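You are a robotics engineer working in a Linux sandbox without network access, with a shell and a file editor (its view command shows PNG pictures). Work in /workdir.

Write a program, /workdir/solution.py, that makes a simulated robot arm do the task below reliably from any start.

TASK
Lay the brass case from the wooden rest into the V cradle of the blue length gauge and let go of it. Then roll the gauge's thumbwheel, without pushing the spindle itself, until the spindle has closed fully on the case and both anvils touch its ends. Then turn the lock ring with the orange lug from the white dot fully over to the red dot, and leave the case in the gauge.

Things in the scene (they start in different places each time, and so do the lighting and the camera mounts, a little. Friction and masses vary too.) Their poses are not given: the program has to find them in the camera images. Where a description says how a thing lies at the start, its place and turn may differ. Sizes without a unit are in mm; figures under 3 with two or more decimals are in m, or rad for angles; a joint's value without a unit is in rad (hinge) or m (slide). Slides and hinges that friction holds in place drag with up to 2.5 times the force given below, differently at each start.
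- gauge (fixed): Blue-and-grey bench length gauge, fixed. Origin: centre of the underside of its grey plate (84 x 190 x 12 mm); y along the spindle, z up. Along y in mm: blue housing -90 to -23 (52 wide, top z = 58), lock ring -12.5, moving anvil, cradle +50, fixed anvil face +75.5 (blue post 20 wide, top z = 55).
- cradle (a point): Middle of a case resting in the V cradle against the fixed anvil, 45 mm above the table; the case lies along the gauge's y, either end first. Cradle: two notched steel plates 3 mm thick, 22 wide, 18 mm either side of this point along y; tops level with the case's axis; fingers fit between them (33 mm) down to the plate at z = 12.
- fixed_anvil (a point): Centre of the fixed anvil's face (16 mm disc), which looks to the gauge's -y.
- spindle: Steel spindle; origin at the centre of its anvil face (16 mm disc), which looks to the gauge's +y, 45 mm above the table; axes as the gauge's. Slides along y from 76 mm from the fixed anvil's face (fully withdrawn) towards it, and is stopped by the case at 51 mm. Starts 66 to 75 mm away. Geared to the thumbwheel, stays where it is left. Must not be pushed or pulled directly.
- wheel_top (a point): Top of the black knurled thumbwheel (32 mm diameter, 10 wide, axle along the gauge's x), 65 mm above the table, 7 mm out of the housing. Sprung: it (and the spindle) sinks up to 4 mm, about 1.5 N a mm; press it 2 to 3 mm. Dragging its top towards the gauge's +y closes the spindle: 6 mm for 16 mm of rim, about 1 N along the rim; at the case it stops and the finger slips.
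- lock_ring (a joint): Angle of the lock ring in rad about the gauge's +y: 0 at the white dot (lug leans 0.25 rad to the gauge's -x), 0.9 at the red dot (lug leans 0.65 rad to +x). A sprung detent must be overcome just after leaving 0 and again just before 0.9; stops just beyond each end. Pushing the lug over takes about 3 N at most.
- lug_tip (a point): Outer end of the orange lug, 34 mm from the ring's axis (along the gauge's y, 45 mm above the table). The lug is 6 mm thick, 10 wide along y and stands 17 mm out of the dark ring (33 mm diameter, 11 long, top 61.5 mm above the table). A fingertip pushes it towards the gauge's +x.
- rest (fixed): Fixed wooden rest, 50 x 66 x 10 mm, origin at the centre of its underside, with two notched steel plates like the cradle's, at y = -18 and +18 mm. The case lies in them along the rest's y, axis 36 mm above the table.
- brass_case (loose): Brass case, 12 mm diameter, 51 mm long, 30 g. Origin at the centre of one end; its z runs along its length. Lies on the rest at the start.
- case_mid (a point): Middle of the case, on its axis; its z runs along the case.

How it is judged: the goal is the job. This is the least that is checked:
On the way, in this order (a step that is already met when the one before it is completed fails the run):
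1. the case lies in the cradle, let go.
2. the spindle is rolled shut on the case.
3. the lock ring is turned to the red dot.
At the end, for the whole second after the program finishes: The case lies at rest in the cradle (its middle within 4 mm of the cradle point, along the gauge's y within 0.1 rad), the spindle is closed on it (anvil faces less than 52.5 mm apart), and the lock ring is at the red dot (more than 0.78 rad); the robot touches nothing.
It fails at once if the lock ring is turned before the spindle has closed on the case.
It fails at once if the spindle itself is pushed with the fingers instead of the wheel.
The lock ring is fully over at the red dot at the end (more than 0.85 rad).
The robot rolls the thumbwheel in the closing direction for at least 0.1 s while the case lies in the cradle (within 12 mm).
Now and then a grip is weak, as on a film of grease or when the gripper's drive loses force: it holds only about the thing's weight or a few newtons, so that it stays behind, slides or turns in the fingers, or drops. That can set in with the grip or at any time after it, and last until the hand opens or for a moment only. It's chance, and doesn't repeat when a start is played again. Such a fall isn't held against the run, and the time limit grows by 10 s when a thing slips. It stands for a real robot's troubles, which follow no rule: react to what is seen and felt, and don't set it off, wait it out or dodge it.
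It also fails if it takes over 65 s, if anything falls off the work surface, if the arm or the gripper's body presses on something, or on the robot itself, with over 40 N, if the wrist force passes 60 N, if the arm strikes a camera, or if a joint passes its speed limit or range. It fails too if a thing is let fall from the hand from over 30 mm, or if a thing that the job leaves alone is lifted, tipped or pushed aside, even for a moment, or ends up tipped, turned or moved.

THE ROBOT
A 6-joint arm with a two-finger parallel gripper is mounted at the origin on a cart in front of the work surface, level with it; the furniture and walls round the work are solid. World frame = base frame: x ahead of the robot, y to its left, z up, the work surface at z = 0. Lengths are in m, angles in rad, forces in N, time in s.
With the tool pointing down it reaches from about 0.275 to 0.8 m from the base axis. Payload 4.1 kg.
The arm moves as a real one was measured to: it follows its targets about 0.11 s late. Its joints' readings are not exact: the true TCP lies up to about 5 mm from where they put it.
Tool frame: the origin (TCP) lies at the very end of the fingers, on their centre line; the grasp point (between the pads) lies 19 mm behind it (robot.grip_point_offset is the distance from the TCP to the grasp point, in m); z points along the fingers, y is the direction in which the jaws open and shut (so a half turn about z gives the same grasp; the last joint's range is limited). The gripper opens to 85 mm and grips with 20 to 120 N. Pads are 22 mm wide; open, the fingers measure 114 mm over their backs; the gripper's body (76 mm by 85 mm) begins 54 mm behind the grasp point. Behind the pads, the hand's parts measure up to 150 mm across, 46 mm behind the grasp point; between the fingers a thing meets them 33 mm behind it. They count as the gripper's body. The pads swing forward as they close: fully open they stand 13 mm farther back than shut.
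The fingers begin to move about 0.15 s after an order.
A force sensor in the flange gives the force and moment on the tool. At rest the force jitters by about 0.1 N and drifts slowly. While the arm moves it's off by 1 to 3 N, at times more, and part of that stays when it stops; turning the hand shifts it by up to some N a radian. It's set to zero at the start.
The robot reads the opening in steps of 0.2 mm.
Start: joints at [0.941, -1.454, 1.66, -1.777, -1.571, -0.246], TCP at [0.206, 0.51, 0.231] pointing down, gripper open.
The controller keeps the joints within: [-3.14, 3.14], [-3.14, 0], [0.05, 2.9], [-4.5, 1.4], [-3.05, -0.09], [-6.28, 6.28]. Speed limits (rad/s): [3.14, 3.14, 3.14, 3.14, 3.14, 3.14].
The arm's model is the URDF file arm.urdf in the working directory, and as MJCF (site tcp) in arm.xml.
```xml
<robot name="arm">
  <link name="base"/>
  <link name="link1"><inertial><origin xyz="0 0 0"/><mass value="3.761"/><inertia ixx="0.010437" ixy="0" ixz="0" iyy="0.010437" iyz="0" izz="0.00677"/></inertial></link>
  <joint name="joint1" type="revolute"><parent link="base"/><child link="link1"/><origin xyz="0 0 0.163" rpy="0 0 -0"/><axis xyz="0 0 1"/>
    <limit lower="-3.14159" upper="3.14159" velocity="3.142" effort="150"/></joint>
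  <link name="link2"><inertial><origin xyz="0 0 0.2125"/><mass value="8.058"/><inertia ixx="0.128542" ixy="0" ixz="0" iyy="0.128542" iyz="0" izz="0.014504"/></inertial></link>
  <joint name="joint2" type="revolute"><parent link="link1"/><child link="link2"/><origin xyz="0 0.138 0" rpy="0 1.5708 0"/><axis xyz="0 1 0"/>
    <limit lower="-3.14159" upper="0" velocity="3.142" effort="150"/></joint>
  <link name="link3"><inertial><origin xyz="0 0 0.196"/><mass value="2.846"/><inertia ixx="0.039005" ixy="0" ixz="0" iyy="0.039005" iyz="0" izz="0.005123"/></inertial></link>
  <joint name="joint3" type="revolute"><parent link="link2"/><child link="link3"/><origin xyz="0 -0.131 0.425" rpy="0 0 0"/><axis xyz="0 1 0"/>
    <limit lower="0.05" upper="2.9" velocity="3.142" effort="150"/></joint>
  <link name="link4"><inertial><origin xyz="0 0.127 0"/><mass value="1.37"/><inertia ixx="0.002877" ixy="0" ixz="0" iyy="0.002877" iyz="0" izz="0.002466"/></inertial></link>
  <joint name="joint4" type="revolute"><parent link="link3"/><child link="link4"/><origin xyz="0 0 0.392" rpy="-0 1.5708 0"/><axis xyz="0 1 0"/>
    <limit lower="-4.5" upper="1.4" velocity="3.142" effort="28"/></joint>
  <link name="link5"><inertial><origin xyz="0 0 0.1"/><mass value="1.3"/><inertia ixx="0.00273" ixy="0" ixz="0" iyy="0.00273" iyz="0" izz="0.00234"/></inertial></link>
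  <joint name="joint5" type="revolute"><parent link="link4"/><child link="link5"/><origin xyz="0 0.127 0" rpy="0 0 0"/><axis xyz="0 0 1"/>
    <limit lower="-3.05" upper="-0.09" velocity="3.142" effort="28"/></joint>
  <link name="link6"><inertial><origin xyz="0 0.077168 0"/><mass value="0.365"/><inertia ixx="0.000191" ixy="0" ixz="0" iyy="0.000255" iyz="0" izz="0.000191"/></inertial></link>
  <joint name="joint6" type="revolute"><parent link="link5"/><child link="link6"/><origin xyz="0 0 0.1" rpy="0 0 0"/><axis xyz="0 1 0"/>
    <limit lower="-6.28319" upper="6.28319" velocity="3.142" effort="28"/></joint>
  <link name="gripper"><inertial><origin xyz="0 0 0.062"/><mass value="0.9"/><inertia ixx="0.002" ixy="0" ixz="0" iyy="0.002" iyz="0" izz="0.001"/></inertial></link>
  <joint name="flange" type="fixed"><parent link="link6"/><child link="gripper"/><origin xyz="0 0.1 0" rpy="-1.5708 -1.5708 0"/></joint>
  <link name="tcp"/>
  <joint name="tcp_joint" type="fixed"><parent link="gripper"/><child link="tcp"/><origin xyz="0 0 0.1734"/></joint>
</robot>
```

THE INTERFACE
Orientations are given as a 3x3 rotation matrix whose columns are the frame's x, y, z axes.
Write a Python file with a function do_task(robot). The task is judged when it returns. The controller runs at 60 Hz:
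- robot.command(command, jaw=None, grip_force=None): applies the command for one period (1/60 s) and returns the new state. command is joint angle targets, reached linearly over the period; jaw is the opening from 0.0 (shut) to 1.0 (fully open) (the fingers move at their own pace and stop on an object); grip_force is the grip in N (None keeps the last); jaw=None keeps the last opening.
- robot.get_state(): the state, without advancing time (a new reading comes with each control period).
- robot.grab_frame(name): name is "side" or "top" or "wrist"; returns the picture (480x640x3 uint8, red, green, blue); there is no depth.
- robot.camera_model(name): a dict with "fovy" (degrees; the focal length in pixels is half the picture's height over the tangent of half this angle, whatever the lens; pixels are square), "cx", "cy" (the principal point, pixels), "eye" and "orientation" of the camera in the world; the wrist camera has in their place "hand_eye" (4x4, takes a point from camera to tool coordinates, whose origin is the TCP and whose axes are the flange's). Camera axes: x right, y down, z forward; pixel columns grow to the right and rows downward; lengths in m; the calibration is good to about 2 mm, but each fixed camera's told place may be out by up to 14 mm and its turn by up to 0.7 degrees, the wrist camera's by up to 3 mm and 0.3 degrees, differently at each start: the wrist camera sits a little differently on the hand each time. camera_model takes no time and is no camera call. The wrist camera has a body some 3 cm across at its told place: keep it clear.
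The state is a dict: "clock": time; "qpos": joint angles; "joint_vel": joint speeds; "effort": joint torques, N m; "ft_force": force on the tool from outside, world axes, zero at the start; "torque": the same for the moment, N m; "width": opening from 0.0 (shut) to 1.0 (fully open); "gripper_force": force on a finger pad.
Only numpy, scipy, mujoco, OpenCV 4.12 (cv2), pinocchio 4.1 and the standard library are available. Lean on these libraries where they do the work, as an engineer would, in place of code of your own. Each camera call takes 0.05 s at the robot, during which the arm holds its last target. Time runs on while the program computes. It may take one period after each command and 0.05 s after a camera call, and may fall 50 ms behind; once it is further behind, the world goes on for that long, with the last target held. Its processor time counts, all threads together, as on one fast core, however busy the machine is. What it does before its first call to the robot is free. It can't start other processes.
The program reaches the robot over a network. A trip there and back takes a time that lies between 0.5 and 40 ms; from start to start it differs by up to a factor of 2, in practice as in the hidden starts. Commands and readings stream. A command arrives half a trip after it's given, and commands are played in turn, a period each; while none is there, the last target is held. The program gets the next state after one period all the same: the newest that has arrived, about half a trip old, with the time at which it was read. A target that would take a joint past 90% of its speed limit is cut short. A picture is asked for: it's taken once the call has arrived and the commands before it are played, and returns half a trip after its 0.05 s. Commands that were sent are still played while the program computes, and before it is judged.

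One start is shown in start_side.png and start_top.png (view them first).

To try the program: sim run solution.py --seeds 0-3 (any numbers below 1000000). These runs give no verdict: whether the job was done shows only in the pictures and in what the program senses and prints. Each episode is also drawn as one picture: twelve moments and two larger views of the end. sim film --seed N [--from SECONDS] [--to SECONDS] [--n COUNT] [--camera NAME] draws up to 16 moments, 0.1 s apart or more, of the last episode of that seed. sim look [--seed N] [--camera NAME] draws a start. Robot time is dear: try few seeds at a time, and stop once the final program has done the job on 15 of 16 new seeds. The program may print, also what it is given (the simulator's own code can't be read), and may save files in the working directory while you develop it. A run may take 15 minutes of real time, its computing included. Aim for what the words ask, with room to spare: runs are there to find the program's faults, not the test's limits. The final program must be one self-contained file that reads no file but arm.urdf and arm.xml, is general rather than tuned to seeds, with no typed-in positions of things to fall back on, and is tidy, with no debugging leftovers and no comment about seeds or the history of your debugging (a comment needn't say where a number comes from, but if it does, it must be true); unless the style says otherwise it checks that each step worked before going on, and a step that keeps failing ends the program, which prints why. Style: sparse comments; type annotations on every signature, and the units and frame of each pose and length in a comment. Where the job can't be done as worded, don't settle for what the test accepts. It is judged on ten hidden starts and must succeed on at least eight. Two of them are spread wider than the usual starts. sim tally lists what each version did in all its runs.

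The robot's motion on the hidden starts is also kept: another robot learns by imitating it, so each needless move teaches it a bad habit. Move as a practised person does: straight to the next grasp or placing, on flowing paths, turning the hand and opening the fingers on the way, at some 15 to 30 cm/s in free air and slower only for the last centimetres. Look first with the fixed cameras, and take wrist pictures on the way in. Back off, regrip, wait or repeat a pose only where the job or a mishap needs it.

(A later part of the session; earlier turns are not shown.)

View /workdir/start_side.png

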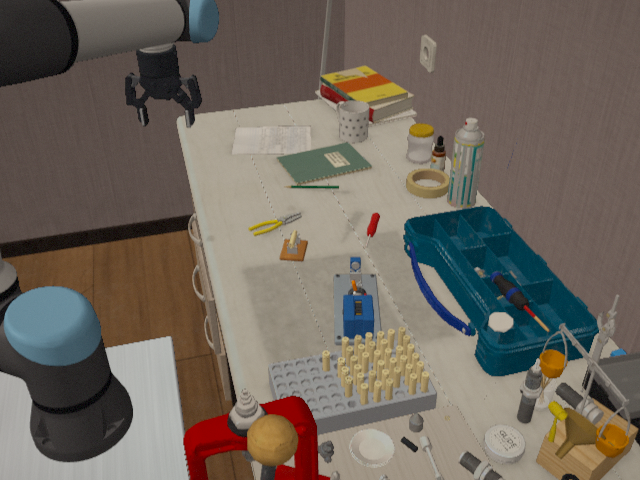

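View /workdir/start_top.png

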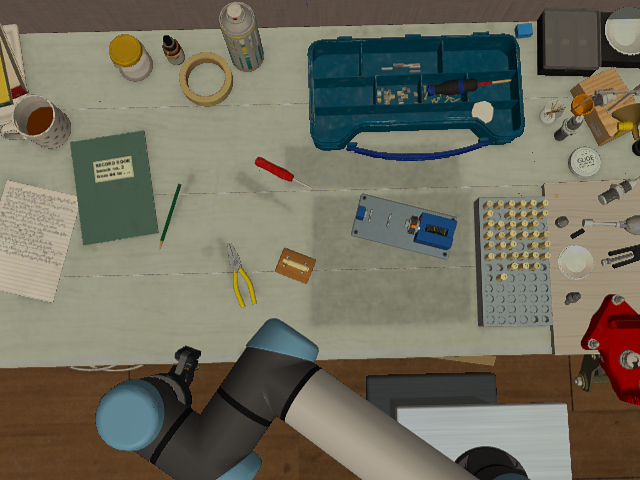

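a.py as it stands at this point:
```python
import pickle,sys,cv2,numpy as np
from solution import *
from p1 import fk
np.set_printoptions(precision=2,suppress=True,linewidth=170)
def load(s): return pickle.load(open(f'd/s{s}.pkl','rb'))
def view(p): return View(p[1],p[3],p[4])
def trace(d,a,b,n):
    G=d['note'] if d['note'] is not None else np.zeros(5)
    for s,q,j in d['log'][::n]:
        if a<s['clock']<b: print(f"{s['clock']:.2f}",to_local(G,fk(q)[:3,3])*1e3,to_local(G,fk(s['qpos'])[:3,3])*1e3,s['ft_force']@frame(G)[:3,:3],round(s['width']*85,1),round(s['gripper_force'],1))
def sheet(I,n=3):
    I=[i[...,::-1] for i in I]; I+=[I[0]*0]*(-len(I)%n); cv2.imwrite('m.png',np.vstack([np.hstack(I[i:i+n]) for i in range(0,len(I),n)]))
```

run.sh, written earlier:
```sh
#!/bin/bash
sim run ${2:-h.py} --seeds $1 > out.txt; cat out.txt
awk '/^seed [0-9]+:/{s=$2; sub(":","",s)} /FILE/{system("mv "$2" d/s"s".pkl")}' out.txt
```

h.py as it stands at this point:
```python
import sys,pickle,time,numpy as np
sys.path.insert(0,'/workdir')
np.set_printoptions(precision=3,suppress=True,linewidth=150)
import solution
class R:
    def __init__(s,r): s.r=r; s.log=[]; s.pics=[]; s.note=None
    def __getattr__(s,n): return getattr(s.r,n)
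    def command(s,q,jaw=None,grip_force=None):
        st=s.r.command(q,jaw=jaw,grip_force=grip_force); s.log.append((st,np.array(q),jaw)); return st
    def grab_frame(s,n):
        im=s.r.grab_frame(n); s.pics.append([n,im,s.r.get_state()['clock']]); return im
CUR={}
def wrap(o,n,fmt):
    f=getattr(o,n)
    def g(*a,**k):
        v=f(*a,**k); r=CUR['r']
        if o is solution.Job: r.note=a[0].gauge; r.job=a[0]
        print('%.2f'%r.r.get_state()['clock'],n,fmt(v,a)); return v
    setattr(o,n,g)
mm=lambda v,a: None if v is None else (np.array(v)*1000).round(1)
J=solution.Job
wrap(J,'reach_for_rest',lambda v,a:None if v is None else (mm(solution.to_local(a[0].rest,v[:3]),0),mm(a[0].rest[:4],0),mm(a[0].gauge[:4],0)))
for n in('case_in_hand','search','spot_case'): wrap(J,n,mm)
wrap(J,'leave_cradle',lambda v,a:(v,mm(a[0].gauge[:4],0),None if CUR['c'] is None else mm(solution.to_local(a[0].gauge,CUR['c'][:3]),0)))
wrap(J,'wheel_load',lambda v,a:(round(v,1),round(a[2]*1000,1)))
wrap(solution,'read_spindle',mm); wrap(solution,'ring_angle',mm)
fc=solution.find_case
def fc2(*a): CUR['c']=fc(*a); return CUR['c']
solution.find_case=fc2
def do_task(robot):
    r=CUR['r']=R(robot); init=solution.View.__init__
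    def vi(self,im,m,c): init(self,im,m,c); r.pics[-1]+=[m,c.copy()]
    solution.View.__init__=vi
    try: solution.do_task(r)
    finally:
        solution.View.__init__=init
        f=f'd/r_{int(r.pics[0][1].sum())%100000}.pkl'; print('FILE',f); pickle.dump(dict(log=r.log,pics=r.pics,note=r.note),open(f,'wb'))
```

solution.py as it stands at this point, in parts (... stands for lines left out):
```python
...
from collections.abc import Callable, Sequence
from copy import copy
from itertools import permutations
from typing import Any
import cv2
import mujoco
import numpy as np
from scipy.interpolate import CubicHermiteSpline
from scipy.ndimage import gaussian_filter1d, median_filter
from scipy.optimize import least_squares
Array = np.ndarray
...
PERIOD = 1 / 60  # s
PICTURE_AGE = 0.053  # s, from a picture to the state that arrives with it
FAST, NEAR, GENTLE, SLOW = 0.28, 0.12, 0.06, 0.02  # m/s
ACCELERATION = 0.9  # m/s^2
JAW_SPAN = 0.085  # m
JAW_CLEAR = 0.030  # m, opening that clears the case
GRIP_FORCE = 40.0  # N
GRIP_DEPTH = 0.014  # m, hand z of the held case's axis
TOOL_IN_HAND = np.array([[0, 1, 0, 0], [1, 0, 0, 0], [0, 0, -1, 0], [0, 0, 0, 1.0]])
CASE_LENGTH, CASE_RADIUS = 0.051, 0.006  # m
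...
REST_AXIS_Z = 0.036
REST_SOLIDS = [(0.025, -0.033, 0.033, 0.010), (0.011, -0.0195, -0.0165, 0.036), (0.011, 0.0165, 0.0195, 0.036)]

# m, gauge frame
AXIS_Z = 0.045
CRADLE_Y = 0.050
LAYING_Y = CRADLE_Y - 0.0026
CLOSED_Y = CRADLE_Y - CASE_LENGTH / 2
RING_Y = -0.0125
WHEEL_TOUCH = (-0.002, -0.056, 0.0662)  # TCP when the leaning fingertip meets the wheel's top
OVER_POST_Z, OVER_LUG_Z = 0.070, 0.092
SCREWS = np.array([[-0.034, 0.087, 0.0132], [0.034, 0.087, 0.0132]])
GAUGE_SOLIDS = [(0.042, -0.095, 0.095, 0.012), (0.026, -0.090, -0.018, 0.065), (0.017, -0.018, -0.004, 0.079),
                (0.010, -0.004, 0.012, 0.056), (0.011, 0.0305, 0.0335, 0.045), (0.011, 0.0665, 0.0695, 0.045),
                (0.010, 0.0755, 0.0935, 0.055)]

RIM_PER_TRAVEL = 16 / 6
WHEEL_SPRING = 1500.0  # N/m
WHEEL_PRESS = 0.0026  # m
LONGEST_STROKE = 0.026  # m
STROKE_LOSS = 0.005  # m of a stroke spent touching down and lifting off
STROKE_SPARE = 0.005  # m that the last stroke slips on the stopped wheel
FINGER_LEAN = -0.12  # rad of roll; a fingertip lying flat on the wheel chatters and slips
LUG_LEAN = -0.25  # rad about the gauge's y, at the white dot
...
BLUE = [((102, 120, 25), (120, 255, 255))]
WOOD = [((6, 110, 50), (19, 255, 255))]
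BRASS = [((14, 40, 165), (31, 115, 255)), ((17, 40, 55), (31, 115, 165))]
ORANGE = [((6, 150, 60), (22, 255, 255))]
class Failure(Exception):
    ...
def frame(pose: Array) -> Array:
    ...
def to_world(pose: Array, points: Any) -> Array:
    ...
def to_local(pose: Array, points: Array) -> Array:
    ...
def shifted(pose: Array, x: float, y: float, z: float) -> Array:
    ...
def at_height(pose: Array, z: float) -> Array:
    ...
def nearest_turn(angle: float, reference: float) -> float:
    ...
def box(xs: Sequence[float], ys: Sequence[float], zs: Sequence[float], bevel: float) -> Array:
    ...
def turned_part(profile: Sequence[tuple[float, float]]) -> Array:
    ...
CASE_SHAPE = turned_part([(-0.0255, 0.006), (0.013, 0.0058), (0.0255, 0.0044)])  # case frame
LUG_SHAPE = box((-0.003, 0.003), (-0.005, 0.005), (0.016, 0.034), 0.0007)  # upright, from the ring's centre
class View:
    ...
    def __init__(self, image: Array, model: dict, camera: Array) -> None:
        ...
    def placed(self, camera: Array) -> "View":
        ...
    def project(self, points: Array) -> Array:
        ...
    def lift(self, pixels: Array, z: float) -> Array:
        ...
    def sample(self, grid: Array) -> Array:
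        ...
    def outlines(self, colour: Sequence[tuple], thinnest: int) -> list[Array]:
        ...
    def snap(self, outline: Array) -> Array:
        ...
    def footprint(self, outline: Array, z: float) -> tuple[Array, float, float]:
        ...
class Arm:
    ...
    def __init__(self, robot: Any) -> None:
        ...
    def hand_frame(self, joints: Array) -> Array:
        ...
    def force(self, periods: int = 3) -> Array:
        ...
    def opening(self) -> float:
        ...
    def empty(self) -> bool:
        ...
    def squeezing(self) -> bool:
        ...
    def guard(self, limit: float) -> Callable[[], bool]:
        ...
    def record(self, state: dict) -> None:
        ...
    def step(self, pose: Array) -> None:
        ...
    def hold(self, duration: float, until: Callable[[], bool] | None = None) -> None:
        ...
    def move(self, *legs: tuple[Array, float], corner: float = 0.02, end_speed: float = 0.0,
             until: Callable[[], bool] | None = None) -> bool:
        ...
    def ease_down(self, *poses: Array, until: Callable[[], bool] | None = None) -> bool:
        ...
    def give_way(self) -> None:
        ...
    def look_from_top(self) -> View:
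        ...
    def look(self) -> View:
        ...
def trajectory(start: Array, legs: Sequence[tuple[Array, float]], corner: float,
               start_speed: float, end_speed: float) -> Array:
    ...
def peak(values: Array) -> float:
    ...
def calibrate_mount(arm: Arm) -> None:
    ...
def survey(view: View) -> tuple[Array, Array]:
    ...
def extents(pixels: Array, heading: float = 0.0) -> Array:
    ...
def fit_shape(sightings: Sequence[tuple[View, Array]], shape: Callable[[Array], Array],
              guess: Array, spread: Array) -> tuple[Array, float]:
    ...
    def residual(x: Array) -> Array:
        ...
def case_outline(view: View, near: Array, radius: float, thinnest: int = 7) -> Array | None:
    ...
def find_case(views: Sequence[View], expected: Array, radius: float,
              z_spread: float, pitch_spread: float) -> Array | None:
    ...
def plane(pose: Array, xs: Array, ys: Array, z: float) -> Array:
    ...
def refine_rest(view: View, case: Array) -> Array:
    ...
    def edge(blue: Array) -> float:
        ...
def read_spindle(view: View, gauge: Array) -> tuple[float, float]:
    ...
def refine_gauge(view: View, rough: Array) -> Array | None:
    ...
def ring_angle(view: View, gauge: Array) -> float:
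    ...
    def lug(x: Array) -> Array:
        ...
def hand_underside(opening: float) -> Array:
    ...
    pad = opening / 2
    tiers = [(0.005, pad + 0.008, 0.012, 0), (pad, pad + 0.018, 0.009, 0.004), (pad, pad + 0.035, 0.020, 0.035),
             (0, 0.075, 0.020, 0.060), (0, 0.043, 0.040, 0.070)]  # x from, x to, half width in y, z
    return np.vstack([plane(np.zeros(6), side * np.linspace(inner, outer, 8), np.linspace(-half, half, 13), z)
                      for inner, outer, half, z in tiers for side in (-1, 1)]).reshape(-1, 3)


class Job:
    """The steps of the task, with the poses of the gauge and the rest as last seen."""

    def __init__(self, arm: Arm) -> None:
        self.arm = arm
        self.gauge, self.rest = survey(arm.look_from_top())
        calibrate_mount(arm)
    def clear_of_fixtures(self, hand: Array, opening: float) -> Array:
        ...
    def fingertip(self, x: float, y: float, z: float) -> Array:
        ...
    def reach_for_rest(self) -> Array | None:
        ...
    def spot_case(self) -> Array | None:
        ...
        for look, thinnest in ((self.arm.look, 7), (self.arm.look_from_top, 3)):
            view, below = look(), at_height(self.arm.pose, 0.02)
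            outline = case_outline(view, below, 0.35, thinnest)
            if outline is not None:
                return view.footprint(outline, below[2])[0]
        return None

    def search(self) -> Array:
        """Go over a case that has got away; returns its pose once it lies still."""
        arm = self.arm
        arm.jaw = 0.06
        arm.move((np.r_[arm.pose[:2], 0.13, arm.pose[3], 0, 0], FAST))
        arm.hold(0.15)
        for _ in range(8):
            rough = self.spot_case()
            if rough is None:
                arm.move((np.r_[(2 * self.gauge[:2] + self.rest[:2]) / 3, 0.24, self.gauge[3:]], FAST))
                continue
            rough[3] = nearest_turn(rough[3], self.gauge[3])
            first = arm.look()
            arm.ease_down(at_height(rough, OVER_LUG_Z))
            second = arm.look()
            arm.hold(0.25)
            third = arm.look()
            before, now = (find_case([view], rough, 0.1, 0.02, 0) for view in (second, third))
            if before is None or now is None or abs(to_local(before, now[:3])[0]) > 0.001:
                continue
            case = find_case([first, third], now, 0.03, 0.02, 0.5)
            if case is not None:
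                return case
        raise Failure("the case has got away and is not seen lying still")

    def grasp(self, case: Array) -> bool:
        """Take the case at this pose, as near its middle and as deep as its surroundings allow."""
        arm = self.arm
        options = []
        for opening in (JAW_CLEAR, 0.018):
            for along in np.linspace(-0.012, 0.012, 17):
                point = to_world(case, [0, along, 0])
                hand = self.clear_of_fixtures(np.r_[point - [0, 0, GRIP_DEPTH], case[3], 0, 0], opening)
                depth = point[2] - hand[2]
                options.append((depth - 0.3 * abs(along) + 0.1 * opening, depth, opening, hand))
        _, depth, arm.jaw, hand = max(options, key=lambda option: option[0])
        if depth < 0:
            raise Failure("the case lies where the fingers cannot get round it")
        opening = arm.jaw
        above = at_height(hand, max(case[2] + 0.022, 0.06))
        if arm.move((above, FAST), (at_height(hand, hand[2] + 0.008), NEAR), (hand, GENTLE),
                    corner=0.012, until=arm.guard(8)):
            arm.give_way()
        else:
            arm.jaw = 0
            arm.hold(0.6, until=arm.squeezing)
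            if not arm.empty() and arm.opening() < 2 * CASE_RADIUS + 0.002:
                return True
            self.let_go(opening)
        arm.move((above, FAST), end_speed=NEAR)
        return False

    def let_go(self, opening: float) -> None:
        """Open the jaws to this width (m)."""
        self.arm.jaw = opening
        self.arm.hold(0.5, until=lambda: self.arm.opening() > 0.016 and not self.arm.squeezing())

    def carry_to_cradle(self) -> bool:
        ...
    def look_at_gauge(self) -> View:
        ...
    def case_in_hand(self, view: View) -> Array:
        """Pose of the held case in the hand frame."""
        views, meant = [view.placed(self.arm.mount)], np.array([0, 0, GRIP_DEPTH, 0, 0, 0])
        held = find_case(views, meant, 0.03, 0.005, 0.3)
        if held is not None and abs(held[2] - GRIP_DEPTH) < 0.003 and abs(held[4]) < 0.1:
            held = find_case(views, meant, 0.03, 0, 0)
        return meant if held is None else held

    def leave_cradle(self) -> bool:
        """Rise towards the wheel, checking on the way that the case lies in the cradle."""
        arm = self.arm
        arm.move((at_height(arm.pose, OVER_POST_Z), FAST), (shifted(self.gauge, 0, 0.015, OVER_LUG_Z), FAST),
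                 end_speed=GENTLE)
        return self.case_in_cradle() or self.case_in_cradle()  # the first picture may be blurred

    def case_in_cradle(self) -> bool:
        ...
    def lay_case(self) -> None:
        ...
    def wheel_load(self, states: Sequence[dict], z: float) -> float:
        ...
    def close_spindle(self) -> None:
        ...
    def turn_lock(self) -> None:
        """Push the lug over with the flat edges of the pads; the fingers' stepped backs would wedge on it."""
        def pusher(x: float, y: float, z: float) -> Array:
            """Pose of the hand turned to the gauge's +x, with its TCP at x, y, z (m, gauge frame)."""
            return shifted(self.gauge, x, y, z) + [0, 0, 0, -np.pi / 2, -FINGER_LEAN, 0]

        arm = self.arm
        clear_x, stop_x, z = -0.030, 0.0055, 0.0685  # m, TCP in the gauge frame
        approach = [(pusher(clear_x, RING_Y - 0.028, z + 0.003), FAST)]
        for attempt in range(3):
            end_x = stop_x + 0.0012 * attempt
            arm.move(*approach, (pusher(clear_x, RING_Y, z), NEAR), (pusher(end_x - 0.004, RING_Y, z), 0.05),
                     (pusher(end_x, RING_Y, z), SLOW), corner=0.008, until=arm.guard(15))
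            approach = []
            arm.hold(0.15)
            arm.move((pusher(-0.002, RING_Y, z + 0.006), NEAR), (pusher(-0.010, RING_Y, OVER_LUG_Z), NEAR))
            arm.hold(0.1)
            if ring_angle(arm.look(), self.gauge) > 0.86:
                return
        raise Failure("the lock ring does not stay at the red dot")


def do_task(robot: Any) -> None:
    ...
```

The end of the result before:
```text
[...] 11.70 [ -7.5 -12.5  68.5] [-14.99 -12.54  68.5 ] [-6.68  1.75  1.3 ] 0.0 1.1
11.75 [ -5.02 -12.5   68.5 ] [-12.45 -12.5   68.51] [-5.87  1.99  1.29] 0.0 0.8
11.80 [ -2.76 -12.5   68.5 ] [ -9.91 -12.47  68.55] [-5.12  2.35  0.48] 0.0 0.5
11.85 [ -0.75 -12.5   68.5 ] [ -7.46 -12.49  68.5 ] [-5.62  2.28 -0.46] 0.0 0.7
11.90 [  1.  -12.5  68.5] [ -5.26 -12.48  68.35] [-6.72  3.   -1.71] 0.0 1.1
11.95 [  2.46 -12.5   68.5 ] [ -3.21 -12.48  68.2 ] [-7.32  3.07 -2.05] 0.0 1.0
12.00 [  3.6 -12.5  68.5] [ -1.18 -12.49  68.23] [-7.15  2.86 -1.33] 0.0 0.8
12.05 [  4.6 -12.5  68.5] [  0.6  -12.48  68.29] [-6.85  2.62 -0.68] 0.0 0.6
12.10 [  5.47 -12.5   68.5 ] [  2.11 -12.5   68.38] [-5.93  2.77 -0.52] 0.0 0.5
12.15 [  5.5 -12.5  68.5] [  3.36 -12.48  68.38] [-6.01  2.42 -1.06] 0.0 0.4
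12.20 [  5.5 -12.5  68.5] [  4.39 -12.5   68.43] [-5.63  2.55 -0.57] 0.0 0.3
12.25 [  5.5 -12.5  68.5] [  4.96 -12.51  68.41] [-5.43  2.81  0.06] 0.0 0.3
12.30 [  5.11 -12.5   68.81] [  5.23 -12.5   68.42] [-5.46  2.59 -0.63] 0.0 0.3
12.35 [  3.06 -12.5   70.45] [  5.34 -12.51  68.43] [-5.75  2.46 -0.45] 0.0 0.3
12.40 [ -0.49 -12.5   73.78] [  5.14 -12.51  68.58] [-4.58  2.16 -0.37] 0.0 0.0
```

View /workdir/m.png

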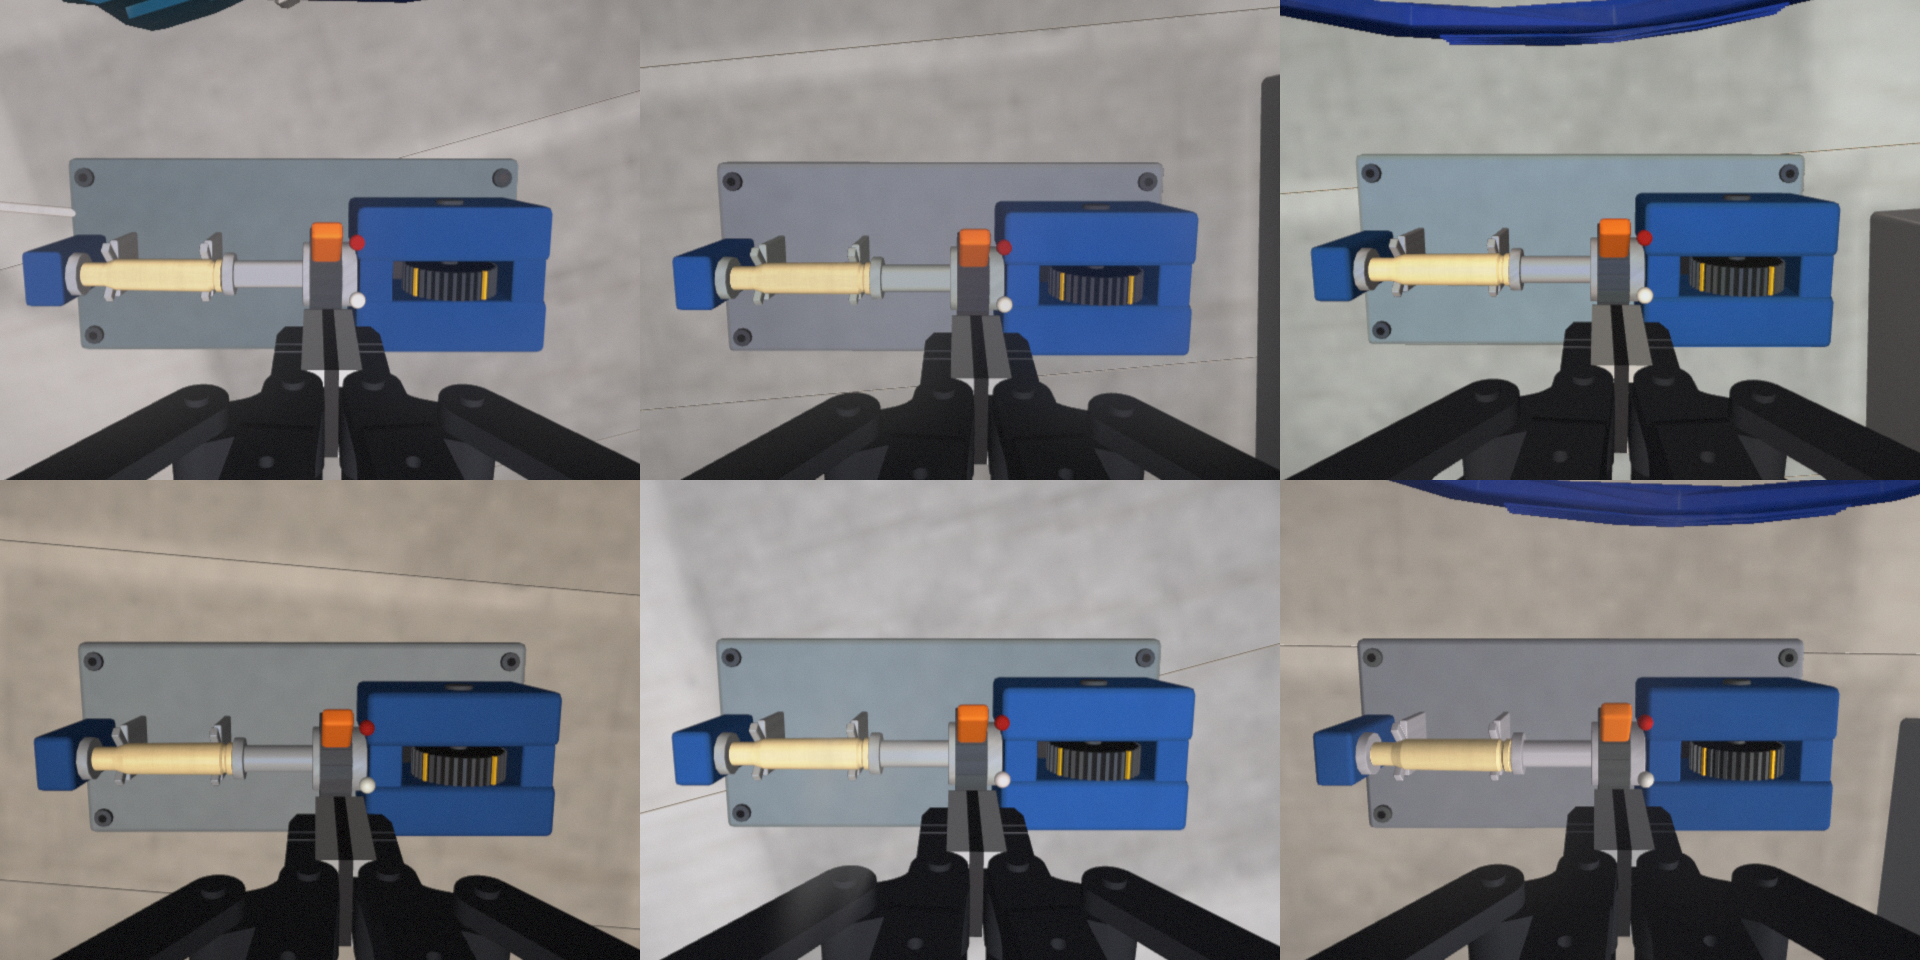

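```bash
cd /workdir; sed -i 's/-0.030, 0.0055, 0.0685/-0.030, 0.0065, 0.0685/; s/-0.056, 0.0662)/-0.056, 0.066)/' solution.py
cat > inj.txt <<'E'

ct=J.carry_to_cradle
def ct2(s):
    r=CUR['r']
    if 'n0' not in CUR:
        h=int(r.pics[0][1].sum()); CUR['n0']=len(r.log)+WHEN[h%len(WHEN)]; CUR['dur']=DUR; print('INJECT',WHEN[h%len(WHEN)])
    return ct(s)
J.carry_to_cradle=ct2
cmd=R.command
def cmd2(s,q,jaw=None,grip_force=None):
    if 'n0' in CUR and 0<=len(s.log)-CUR['n0']<CUR['dur']: jaw=.16
    return cmd(s,q,jaw,grip_force)
R.command=cmd2
wrap(J,'grasp',lambda v,a:(v,mm(a[0].arm.pose[:4],0),round(a[0].arm.opening()*1000,1)))
E
(cat h.py inj.txt; echo "WHEN=[0,12,25,35,45,55,70];DUR=10") > h3.py; ./run.sh 21-26 h3.py | grep -v -e FILE -e wheel_load
```

```text
seed 21: ran (17.62 s)
  peaks (forces smoothed over 0.04 s; joint_speed as a share of its limit): {'wrist_N': 29.5, 'joint_speed': 0.6}
  printed:
    1.76 reach_for_rest (array([-0.2,  0.7, 36. ]), array([ 436.9,  496.2,    1. , -314.9]), array([ 459.9,  241.2,    1. , -257.1]))
    2.76 grasp (True, array([ 437. ,  496.9,   23. , -314.8]), 10.4)
    INJECT 55
    The case slipped from the fingers.
    4.84 spot_case [  395.    342.1    20.  -1133.8     0.      0. ]
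    6.44 search [  390.4   341.2     6.9 -1139.1    54.1     0. ]
    7.59 grasp (True, array([  390.4,   341.2,     3. , -1139.1]), 9.9)
    9.14 case_in_hand [ 0.   1.4  5.9  5.5 52.9  0. ]
    10.60 leave_cradle (True, array([ 459.9,  244. ,    1.1, -250.8]), array([-0.2, 45.9, 45. ]))
    12.20 read_spindle [18.9 21.6]
    13.40 read_spindle [24.4 24.4]
    16.30 ring_angle 914.9
seed 22: ran (7.62 s, 0.06 s of it while the program computed)
  peaks (forces smoothed over 0.04 s; joint_speed as a share of its limit): {'wrist_N': 1.96, 'joint_speed': 0.29}
  printed:
    1.84 reach_for_rest (array([ 0., -1., 36.]), array([466.8, 487.4,   1.2, 267.1]), array([473.2, 210.9,   1.2,  91.3]))
    2.81 grasp (True, array([467.1, 486.5,  23.2, 268. ]), 10.4)
    INJECT 55
    The case slipped from the fingers.
    4.89 spot_case [460.2 355.6  20.  183.7   0.    0. ]
    6.24 search [ 460.7  358.5   -5.1  174.  -616.8    0. ]
    Stopped: the case lies where the fingers cannot get round it.
seed 23: ran (17.87 s)
  peaks (forces smoothed over 0.04 s; joint_speed as a share of its limit): {'wrist_N': 8.26, 'joint_speed': 0.6}
  printed:
    1.69 reach_for_rest (array([-0.2, -0.4, 36. ]), array([ 424.2,  492.7,    0.8, -242.6]), array([ 436.4,  251.5,    0.8, -244.8]))
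    2.67 grasp (True, array([ 423.9,  492.4,   22.8, -242.4]), 10.4)
    INJECT 35
    The case slipped from the fingers.
    4.42 spot_case [ 446.5  402.3   20.  -246.6    0.     0. ]
    5.72 search [ 446.1  402.1    6.7 -242.7   44.5    0. ]
    6.88 grasp (True, array([ 446.1,  402.1,    2.8, -242.7]), 10.0)
    8.19 case_in_hand [ 0.1  0.6  4.8  6.1 33.4  0. ]
    9.64 leave_cradle (True, array([ 439.3,  250.1,    0.9, -238.3]), array([-0.2, 47.7, 45. ]))
    11.25 read_spindle [11.4 22.1]
    12.48 read_spindle [19.7 22. ]
    13.65 read_spindle [24.8 24.8]
    16.56 ring_angle 918.5
seed 24: ran (16.28 s)
  peaks (forces smoothed over 0.04 s; joint_speed as a share of its limit): {'wrist_N': 4.49, 'joint_speed': 0.58}
  printed:
    1.89 reach_for_rest (array([ 0.3,  1. , 36. ]), array([ 495.8,  462. ,    1.1, -342.5]), array([493.6, 223.6,   1.1,   1.4]))
    2.89 grasp (True, array([ 496.5,  462.9,   23.1, -341.8]), 10.7)
    INJECT 0
    The case slipped from the fingers.
    4.03 spot_case [ 494.2  458.7   20.  -313.4    0.     0. ]
    5.17 search [ 496.1  462.8   37.6 -340.1  115.8    0. ]
    6.16 grasp (True, array([ 496.1,  462.8,   23.6, -340.1]), 10.7)
    7.72 case_in_hand [ 0.2  0.9 14.   3.2  0.   0. ]
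    9.21 leave_cradle (True, array([492.7, 222.3,   1.1,   1.4]), array([-0.1, 47.6, 45. ]))
    10.82 read_spindle [18.5 22.2]
    12.05 read_spindle [24.7 24.7]
    14.97 ring_angle 911.2
seed 25: ran (17.89 s)
  peaks (forces smoothed over 0.04 s; joint_speed as a share of its limit): {'wrist_N': 7.35, 'joint_speed': 0.58}
  printed:
    1.94 reach_for_rest (array([ 0. , -1.9, 36. ]), array([462.3, 370.4,   0.2, 230.8]), array([495.8, 132.4,   0.2, -68.6]))
    2.94 grasp (True, array([462.7, 368.6,  22.2, 230.2]), 10.7)
    INJECT 25
    The case slipped from the fingers.
    4.53 spot_case [478.5 292.9  20.  178.    0.    0. ]
    5.76 search [478.4 291.1   7.7 175.8  82.5   0. ]
    6.91 grasp (True, array([478.4, 291.1,   2.2, 175.8]), 10.7)
    8.28 case_in_hand [-0.   0.2  5.8  3.2 48.   0. ]
    9.78 leave_cradle (True, array([492.7, 129. ,   1. , -81.9]), array([-0.1, 47.6, 45. ]))
    11.38 read_spindle [13.7 21.9]
    12.62 read_spindle [21.8 21.8]
    13.67 read_spindle [24.5 24.5]
    16.57 ring_angle 918.1
seed 26: ran (17.27 s)
  peaks (forces smoothed over 0.04 s; joint_speed as a share of its limit): {'wrist_N': 24.54, 'joint_speed': 0.58}
  printed:
    1.73 reach_for_rest (array([ 0.1, -2.3, 36. ]), array([406.1, 412.1,   0.1, 340.5]), array([442.4, 179.9,   0.1, 230.7]))
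    2.74 grasp (True, array([406.9, 409.9,  22.1, 340.5]), 10.7)
    INJECT 25
    The case slipped from the fingers.
    4.33 spot_case [436.4 303.8  20.  388.1   0.    0. ]
    5.51 search [438.9 300.8   5.8 376.2  53.6   0. ]
    6.66 grasp (True, array([438.9, 300.8,   2.1, 376.2]), 10.7)
    7.88 case_in_hand [-0.   1.   5.5 -2.2 38.   0. ]
    9.36 leave_cradle (True, array([444.2, 178.2,   0.2, 234.2]), array([-0.1, 45.4, 45. ]))
    10.97 read_spindle [16.5 22. ]
    12.20 read_spindle [24.4 24.4]
    13.05 read_spindle [25.1 25.1]
    15.96 ring_angle 926.1
seed 21 drawn, picture: /workdir/pics/film_42_21.png
seed 22 drawn, picture: /workdir/pics/film_42_22.png
seed 23 drawn, picture: /workdir/pics/film_42_23.png
seed 24 drawn, picture: /workdir/pics/film_42_24.png
seed 25 drawn, picture: /workdir/pics/film_42_25.png
seed 26 drawn, picture: /workdir/pics/film_42_26.png
6 run
```

```bash
cd /workdir; python -c "
from a import *
for i in (21,26):
  d=load(i);t=max(d['log'],key=lambda l:np.linalg.norm(l[0]['ft_force']))[0]['clock'];trace(d,t-.35,t+.25,3);print()
sheet([p[1] for p in load(22)['pics'][3:7]+load(21)['pics'][5:7]])"
```

View /workdir/m.png

```text
9.57 [-0.   45.71 41.93] [-0.02 45.9  50.58] [ 0.5   0.66 -0.46] 9.9 40.8
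9.62 [-0.   45.71 40.91] [-0.1  45.75 46.68] [ 0.48  0.2  -0.61] 9.9 40.8
9.68 [-0.   45.71 39.91] [-0.08 45.71 44.02] [ 0.42  0.55 -0.26] 9.9 40.8
9.72 [-0.   45.71 39.2 ] [-0.1  45.66 42.13] [-1.11 -0.05  3.07] 9.9 41.3
9.78 [ 0.   45.71 39.2 ] [ 0.05 45.75 41.13] [-4.43 -3.54 14.21] 9.9 42.4
9.82 [ 0.   45.71 39.2 ] [ 0.12 45.87 40.69] [-10.15  -6.45  25.  ] 9.9 43.5
9.88 [ 0.   45.71 39.2 ] [ 0.14 45.94 40.58] [-11.71  -7.23  26.7 ] 9.9 43.7
9.93 [ 0.   45.71 39.2 ] [ 0.17 46.02 40.55] [-5.99 -1.17 10.84] 11.4 11.2
9.97 [ 0.   45.71 39.2 ] [ 0.06 45.86 39.8 ] [ 0.26 -0.17 -0.68] 18.4 0.0
10.03 [-0.   45.71 40.33] [ 0.01 45.75 39.41] [-0.06  0.78 -0.09] 25.6 0.0
10.07 [-0.   45.71 43.7 ] [-0.03 45.72 39.36] [-0.19  0.77 -0.78] 29.8 0.0
10.12 [-0.   45.71 49.33] [-0.09 45.64 39.92] [ 0.02  0.27 -0.32] 30.0 0.0

8.35 [-0.   46.22 41.82] [-0.06 46.43 49.83] [-0.15  0.82 -0.8 ] 10.0 39.9
8.40 [-0.   46.22 40.82] [-0.14 46.29 46.23] [-0.15  0.35 -1.03] 10.0 39.9
8.45 [-0.   46.22 39.82] [-0.11 46.24 43.8 ] [-0.34  0.89 -0.42] 10.0 39.9
8.50 [-0.   46.22 39.53] [-0.1  46.24 42.16] [0.06 0.06 0.02] 10.0 40.0
8.55 [-0.   46.22 39.53] [ 0.16 46.2  41.12] [-1.15 -0.4   8.83] 10.0 40.8
8.60 [ 0.   46.22 39.53] [ 0.34 46.16 40.66] [-8.02 -0.86 21.8 ] 10.0 42.1
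8.65 [-0.   46.22 39.53] [ 0.41 46.16 40.58] [-9.7  -1.09 23.7 ] 10.0 42.4
8.70 [ 0.   46.22 39.53] [ 0.38 46.19 40.48] [-0.09  0.4   0.39] 12.5 0.0
8.75 [-0.   46.22 39.75] [ 0.11 46.23 39.89] [ 0.11  0.52 -0.19] 19.6 0.0
8.80 [-0.   46.22 41.53] [ 0.03 46.25 39.65] [-0.06  0.14 -0.06] 27.0 0.0
8.85 [-0.   46.22 45.65] [-0.07 46.22 39.66] [-0.06  0.82 -0.26] 30.0 0.0
8.90 [-0.   46.22 52.03] [-0.14 46.22 40.48] [ 0.38  0.41 -0.84] 30.0 0.0
```

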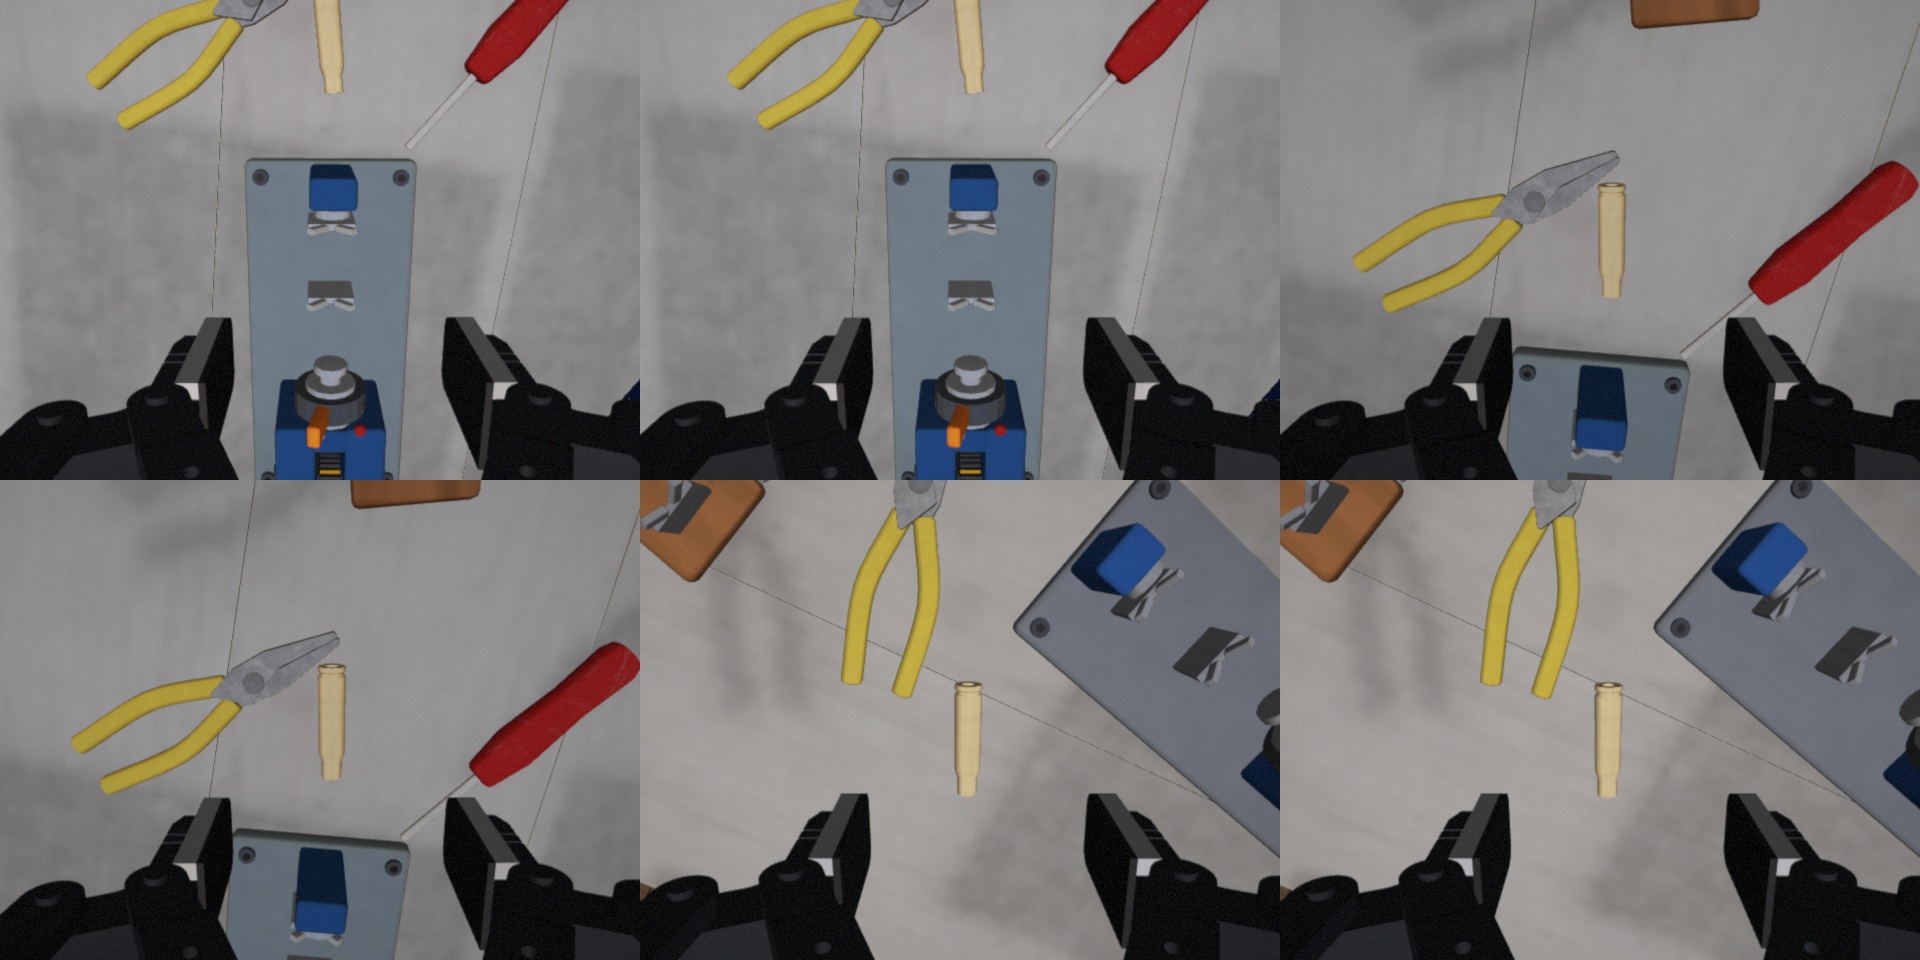

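```bash
cd /workdir; python - <<'E'
s=open('solution.py').read()
def rep(a,b,n=1):
    global s
    assert s.count(a)==n,(a,s.count(a))
    s=s.replace(a,b)
a=s.index("            first = arm.look()"); b=s.index('        raise Failure("the case has got away')
s=s[:a]+'''            views = []
            for along, z in ((-0.045, 0.11), (0, OVER_LUG_Z)):
                arm.ease_down(at_height(shifted(rough, 0, along, 0), z))
                views.append(arm.look())
            before, now = (find_case([view], rough, 0.1, 0.02, 0.5) for view in views)
            if before is None or now is None or abs(to_local(before, now[:3])[0]) > 0.002:
                continue
            case = find_case(views, now, 0.03, 0.02, 0.5)
            if case is not None:
                return at_height(case, max(case[2], self.rest[2] + CASE_RADIUS)), views[0]
'''+s[b:]
rep('''def search(self) -> Array:
        """Go over a case that has got away; returns its pose once it lies still."""''','''def search(self) -> tuple[Array, View]:
        """Go over a case that has got away; returns its pose once it lies still, and a view of it."""''')
rep("def grasp(self, case: Array) -> bool:","def grasp(self, case: Array, view: View | None = None) -> bool:")
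rep('''                options.append((depth - 0.3 * abs(along) + 0.1 * opening, depth, opening, hand))''','''                merit = depth - 0.3 * abs(along) + 0.1 * opening
                if view is not None and case[2] < 0.014:
                    merit -= 0.08 * clutter(view, at_height(hand, case[2]), opening)
                options.append((merit, depth, opening, hand))''')
rep("_, depth, arm.jaw, hand = max","_, depth, opening, hand = max"); rep("        opening = arm.jaw\n","        arm.jaw = opening\n")
rep("class Job:",'''def clutter(view: View, hand: Array, opening: float) -> float:
    """Share of the fingers' landing spots, at a hand pose and opening (m), that is not bare table."""
    xs = np.linspace(CASE_RADIUS + 0.002, opening / 2 + 0.019, 12)
    colours = view.sample(plane(hand, np.r_[-xs, xs], np.linspace(-0.013, 0.013, 14), 0))
    return float(np.mean(np.linalg.norm(colours - np.median(colours, axis=(0, 1)), axis=2) > 25))


class Job:''')
a=s.index('        """Pose of the held case in the hand frame'); b=s.index("    def leave_cradle")
s=s[:a]+'''        """Pose of the held case in the hand frame; if it is not where meant, a little low so as not to ram it."""
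        views, meant = [view.placed(self.arm.mount)], np.array([0, 0, GRIP_DEPTH, 0, 0, 0])
        held = find_case(views, meant, 0.03, 0.005, 0.3)
        if held is None:
            return at_height(meant, CASE_RADIUS)
        if not (-0.001 < held[2] - GRIP_DEPTH < 0.003 and abs(held[4]) < 0.1):
            return at_height(held, held[2] - 0.0025)
        level = find_case(views, meant, 0.03, 0, 0)
        return held if level is None else level

'''+s[b:]
open('solution.py','w').write(s)
h=open('h.py').read().replace("'search',","").replace("fc=solution.find_case","wrap(J,'search',lambda v,a:(mm(v[0],0),mm(solution.to_local(a[0].gauge,v[0][:3]),0)))\nfc=solution.find_case")
open('h.py','w').write(h)
E
(cat h.py inj.txt; echo "WHEN=[60,66,72,78,88,55,100];DUR=10") > h3.py; ./run.sh 22,27-31 h3.py | grep -v -e FILE -e wheel_load -e reach_for
```

```text
seed 22: stopped at 6.37 s: the program stopped with an error, or used up its computing time (6.37 s)
  peaks (forces smoothed over 0.04 s; joint_speed as a share of its limit): {'wrist_N': 1.96, 'joint_speed': 0.29}
  printed:
    Traceback (most recent call last):
      File "/workdir/h3.py", line 35, in do_task
        try: solution.do_task(r)
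             ~~~~~~~~~~~~~~~~^^^
      File "/workdir/solution.py", line 748, in do_task
        job.lay_case()
        ~~~~~~~~~~~~^^
      File "/workdir/solution.py", line 676, in lay_case
        if not self.grasp(self.search() if case is None else case):
               ~~~~~~~~~~^^^^^^^^^^^^^^^^^^^^^^^^^^^^^^^^^^^^^^^^^
      File "/workdir/h3.py", line 16, in g
        v=f(*a,**k); r=CUR['r']
      File "/workdir/solution.py", line 584, in grasp
        point = to_world(case, [0, along, 0])
      File "/workdir/solution.py", line 87, in to_world
        transform = frame(pose)
      File "/workdir/solution.py", line 78, in frame
        (cy, cp, cr), (sy, sp, sr) = np.cos(pose[3:]), np.sin(pose[3:])
        ^^^^^^^^^^^^
    ValueError: not enough values to unpack (expected 3, got 0)
    2.81 grasp (True, array([467.1, 486.5,  23.2, 268. ]), 10.4)
    INJECT 55
    The case slipped from the fingers.
    4.89 spot_case [460.2 355.6  20.  183.7   0.    0. ]
    6.36 search (array([459.8, 361. ,   7.2, 192. ,  59.8,   0. ]), array([  0.4, 150.8,   6. ]))
seed 27: stopped at 6.27 s: the program stopped with an error, or used up its computing time (6.27 s)
  peaks (forces smoothed over 0.04 s; joint_speed as a share of its limit): {'wrist_N': 1.9, 'joint_speed': 0.21}
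  printed:
    Traceback (most recent call last):
      File "/workdir/h3.py", line 35, in do_task
        try: solution.do_task(r)
             ~~~~~~~~~~~~~~~~^^^
      File "/workdir/solution.py", line 748, in do_task
        job.lay_case()
        ~~~~~~~~~~~~^^
      File "/workdir/solution.py", line 676, in lay_case
        if not self.grasp(self.search() if case is None else case):
               ~~~~~~~~~~^^^^^^^^^^^^^^^^^^^^^^^^^^^^^^^^^^^^^^^^^
      File "/workdir/h3.py", line 16, in g
        v=f(*a,**k); r=CUR['r']
      File "/workdir/solution.py", line 584, in grasp
        point = to_world(case, [0, along, 0])
      File "/workdir/solution.py", line 87, in to_world
        transform = frame(pose)
      File "/workdir/solution.py", line 78, in frame
        (cy, cp, cr), (sy, sp, sr) = np.cos(pose[3:]), np.sin(pose[3:])
        ^^^^^^^^^^^^
    ValueError: not enough values to unpack (expected 3, got 0)
    2.65 grasp (True, array([ 403.5,  467.1,   22.5, -127.6]), 10.7)
    INJECT 55
    The case slipped from the fingers.
    4.77 spot_case [ 429.4  347.    20.  -109.4    0.     0. ]
    6.25 search (array([ 430.7,  355. ,    7.8, -107.3,   73.9,    0. ]), array([  0.5, 152.7,   7.3]))
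seed 28: ran (18.72 s, 0.06 s of it while the program computed)
  peaks (forces smoothed over 0.04 s; joint_speed as a share of its limit): {'wrist_N': 1.71, 'joint_speed': 0.38}
  printed:
    2.67 grasp (True, array([365.1, 406.1,  22.2, 354.1]), 10.7)
    INJECT 60
    The case slipped from the fingers.
    4.82 spot_case [ 451.6  243.2   20.  -286.4    0.     0. ]
    6.48 spot_case [ 451.6  243.8   20.  -285.2    0.     0. ]
    8.04 spot_case [ 451.7  243.6   20.  -286.3    0.     0. ]
    9.61 spot_case [ 451.6  243.6   20.  -286.9    0.     0. ]
    11.17 spot_case [ 451.7  243.7   20.  -287.     0.     0. ]
    12.73 spot_case [ 451.6  243.6   20.  -285.8    0.     0. ]
    14.30 spot_case [ 451.7  243.7   20.  -287.2    0.     0. ]
    15.86 spot_case [ 451.6  243.6   20.  -286.     0.     0. ]
    Stopped: the case has got away and is not seen lying still.
seed 29: stopped at 7.95 s: the program stopped with an error, or used up its computing time (7.95 s)
  peaks (forces smoothed over 0.04 s; joint_speed as a share of its limit): {'wrist_N': 42.63, 'joint_speed': 0.24}
  printed:
    Traceback (most recent call last):
      File "/workdir/h3.py", line 35, in do_task
        try: solution.do_task(r)
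             ~~~~~~~~~~~~~~~~^^^
      File "/workdir/solution.py", line 748, in do_task
        job.lay_case()
        ~~~~~~~~~~~~^^
      File "/workdir/solution.py", line 676, in lay_case
        if not self.grasp(self.search() if case is None else case):
               ~~~~~~~~~~^^^^^^^^^^^^^^^^^^^^^^^^^^^^^^^^^^^^^^^^^
      File "/workdir/h3.py", line 16, in g
        v=f(*a,**k); r=CUR['r']
      File "/workdir/solution.py", line 584, in grasp
        point = to_world(case, [0, along, 0])
      File "/workdir/solution.py", line 87, in to_world
        transform = frame(pose)
      File "/workdir/solution.py", line 78, in frame
        (cy, cp, cr), (sy, sp, sr) = np.cos(pose[3:]), np.sin(pose[3:])
        ^^^^^^^^^^^^
    ValueError: not enough values to unpack (expected 3, got 0)
    2.89 grasp (True, array([ 428.3,  326.6,   21.7, -101.4]), 10.7)
    INJECT 78
    4.28 case_in_hand [ 0.3 -0.4 14.   7.7  0.   0. ]
    5.95 leave_cradle (False, array([ 441. ,  127.7,    0.4, -141.4]), None)
    The case does not lie in the cradle.
    6.57 spot_case [446.6 167.5  20.  -96.1   0.    0. ]
    7.93 search (array([ 446.6,  172.8,   37.8,  -99. , -905.1,    0. ]), array([-0.8, 45.4, 37.4]))
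seed 30: ran (19.87 s, 0.06 s of it while the program computed)
  peaks (forces smoothed over 0.04 s; joint_speed as a share of its limit): {'wrist_N': 24.5, 'joint_speed': 0.34}
  printed:
    2.92 grasp (True, array([453.5, 348.3,  21.9, 370. ]), 10.7)
    INJECT 78
    4.38 case_in_hand [ 0.2 -0.7 14.   2.   0.   0. ]
    5.92 leave_cradle (False, array([502. , 129.7,   0.8, 225.7]), None)
    The case does not lie in the cradle.
    6.52 spot_case [492.8 169.3  20.  278.4   0.    0. ]
    7.93 spot_case [494.6 165.2  20.  280.5   0.    0. ]
    9.47 spot_case [494.  165.5  20.  336.1   0.    0. ]
    10.99 spot_case [494.5 165.7  20.  338.1   0.    0. ]
    12.51 spot_case [494.4 165.6  20.  339.    0.    0. ]
    14.03 spot_case [494.5 165.7  20.  340.5   0.    0. ]
    15.55 spot_case [494.4 165.7  20.  341.5   0.    0. ]
    17.06 spot_case [494.6 165.6  20.  342.9   0.    0. ]
    Stopped: the case has got away and is not seen lying still.
seed 31: stopped at 8.03 s: the program stopped with an error, or used up its computing time (8.03 s)
  peaks (forces smoothed over 0.04 s; joint_speed as a share of its limit): {'wrist_N': 1.64, 'joint_speed': 0.55}
  printed:
    Traceback (most recent call last):
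      File "/workdir/h3.py", line 35, in do_task
        try: solution.do_task(r)
             ~~~~~~~~~~~~~~~~^^^
      File "/workdir/solution.py", line 748, in do_task
        job.lay_case()
        ~~~~~~~~~~~~^^
      File "/workdir/solution.py", line 676, in lay_case
        if not self.grasp(self.search() if case is None else case):
               ~~~~~~~~~~^^^^^^^^^^^^^^^^^^^^^^^^^^^^^^^^^^^^^^^^^
      File "/workdir/h3.py", line 16, in g
        v=f(*a,**k); r=CUR['r']
      File "/workdir/solution.py", line 584, in grasp
        point = to_world(case, [0, along, 0])
      File "/workdir/solution.py", line 87, in to_world
        transform = frame(pose)
      File "/workdir/solution.py", line 78, in frame
        (cy, cp, cr), (sy, sp, sr) = np.cos(pose[3:]), np.sin(pose[3:])
        ^^^^^^^^^^^^
    ValueError: not enough values to unpack (expected 3, got 0)
    2.68 grasp (True, array([ 400. ,  411.8,   22.1, -268. ]), 10.7)
    INJECT 72
    4.19 case_in_hand [ -0.4   2.5  -1.6   5.4 135.9   0. ]
    5.32 leave_cradle (False, array([428.2, 185. ,   0.6, -24.7]), None)
    The case does not lie in the cradle.
    5.92 spot_case [ 404.7  247.8   20.  1428.5    0.     0. ]
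    8.03 search (array([ 404.4,  247.6,   20.6, 1442.2,  196.7,    0. ]), array([-25.3,  62. ,  20. ]))
seed 22 drawn, picture: /workdir/pics/film_48_22.png
seed 27 drawn, picture: /workdir/pics/film_48_27.png
seed 28 drawn, picture: /workdir/pics/film_48_28.png
seed 29 drawn, picture: /workdir/pics/film_48_29.png
seed 30 drawn, picture: /workdir/pics/film_48_30.png
seed 31 drawn, picture: /workdir/pics/film_48_31.png
6 run
```

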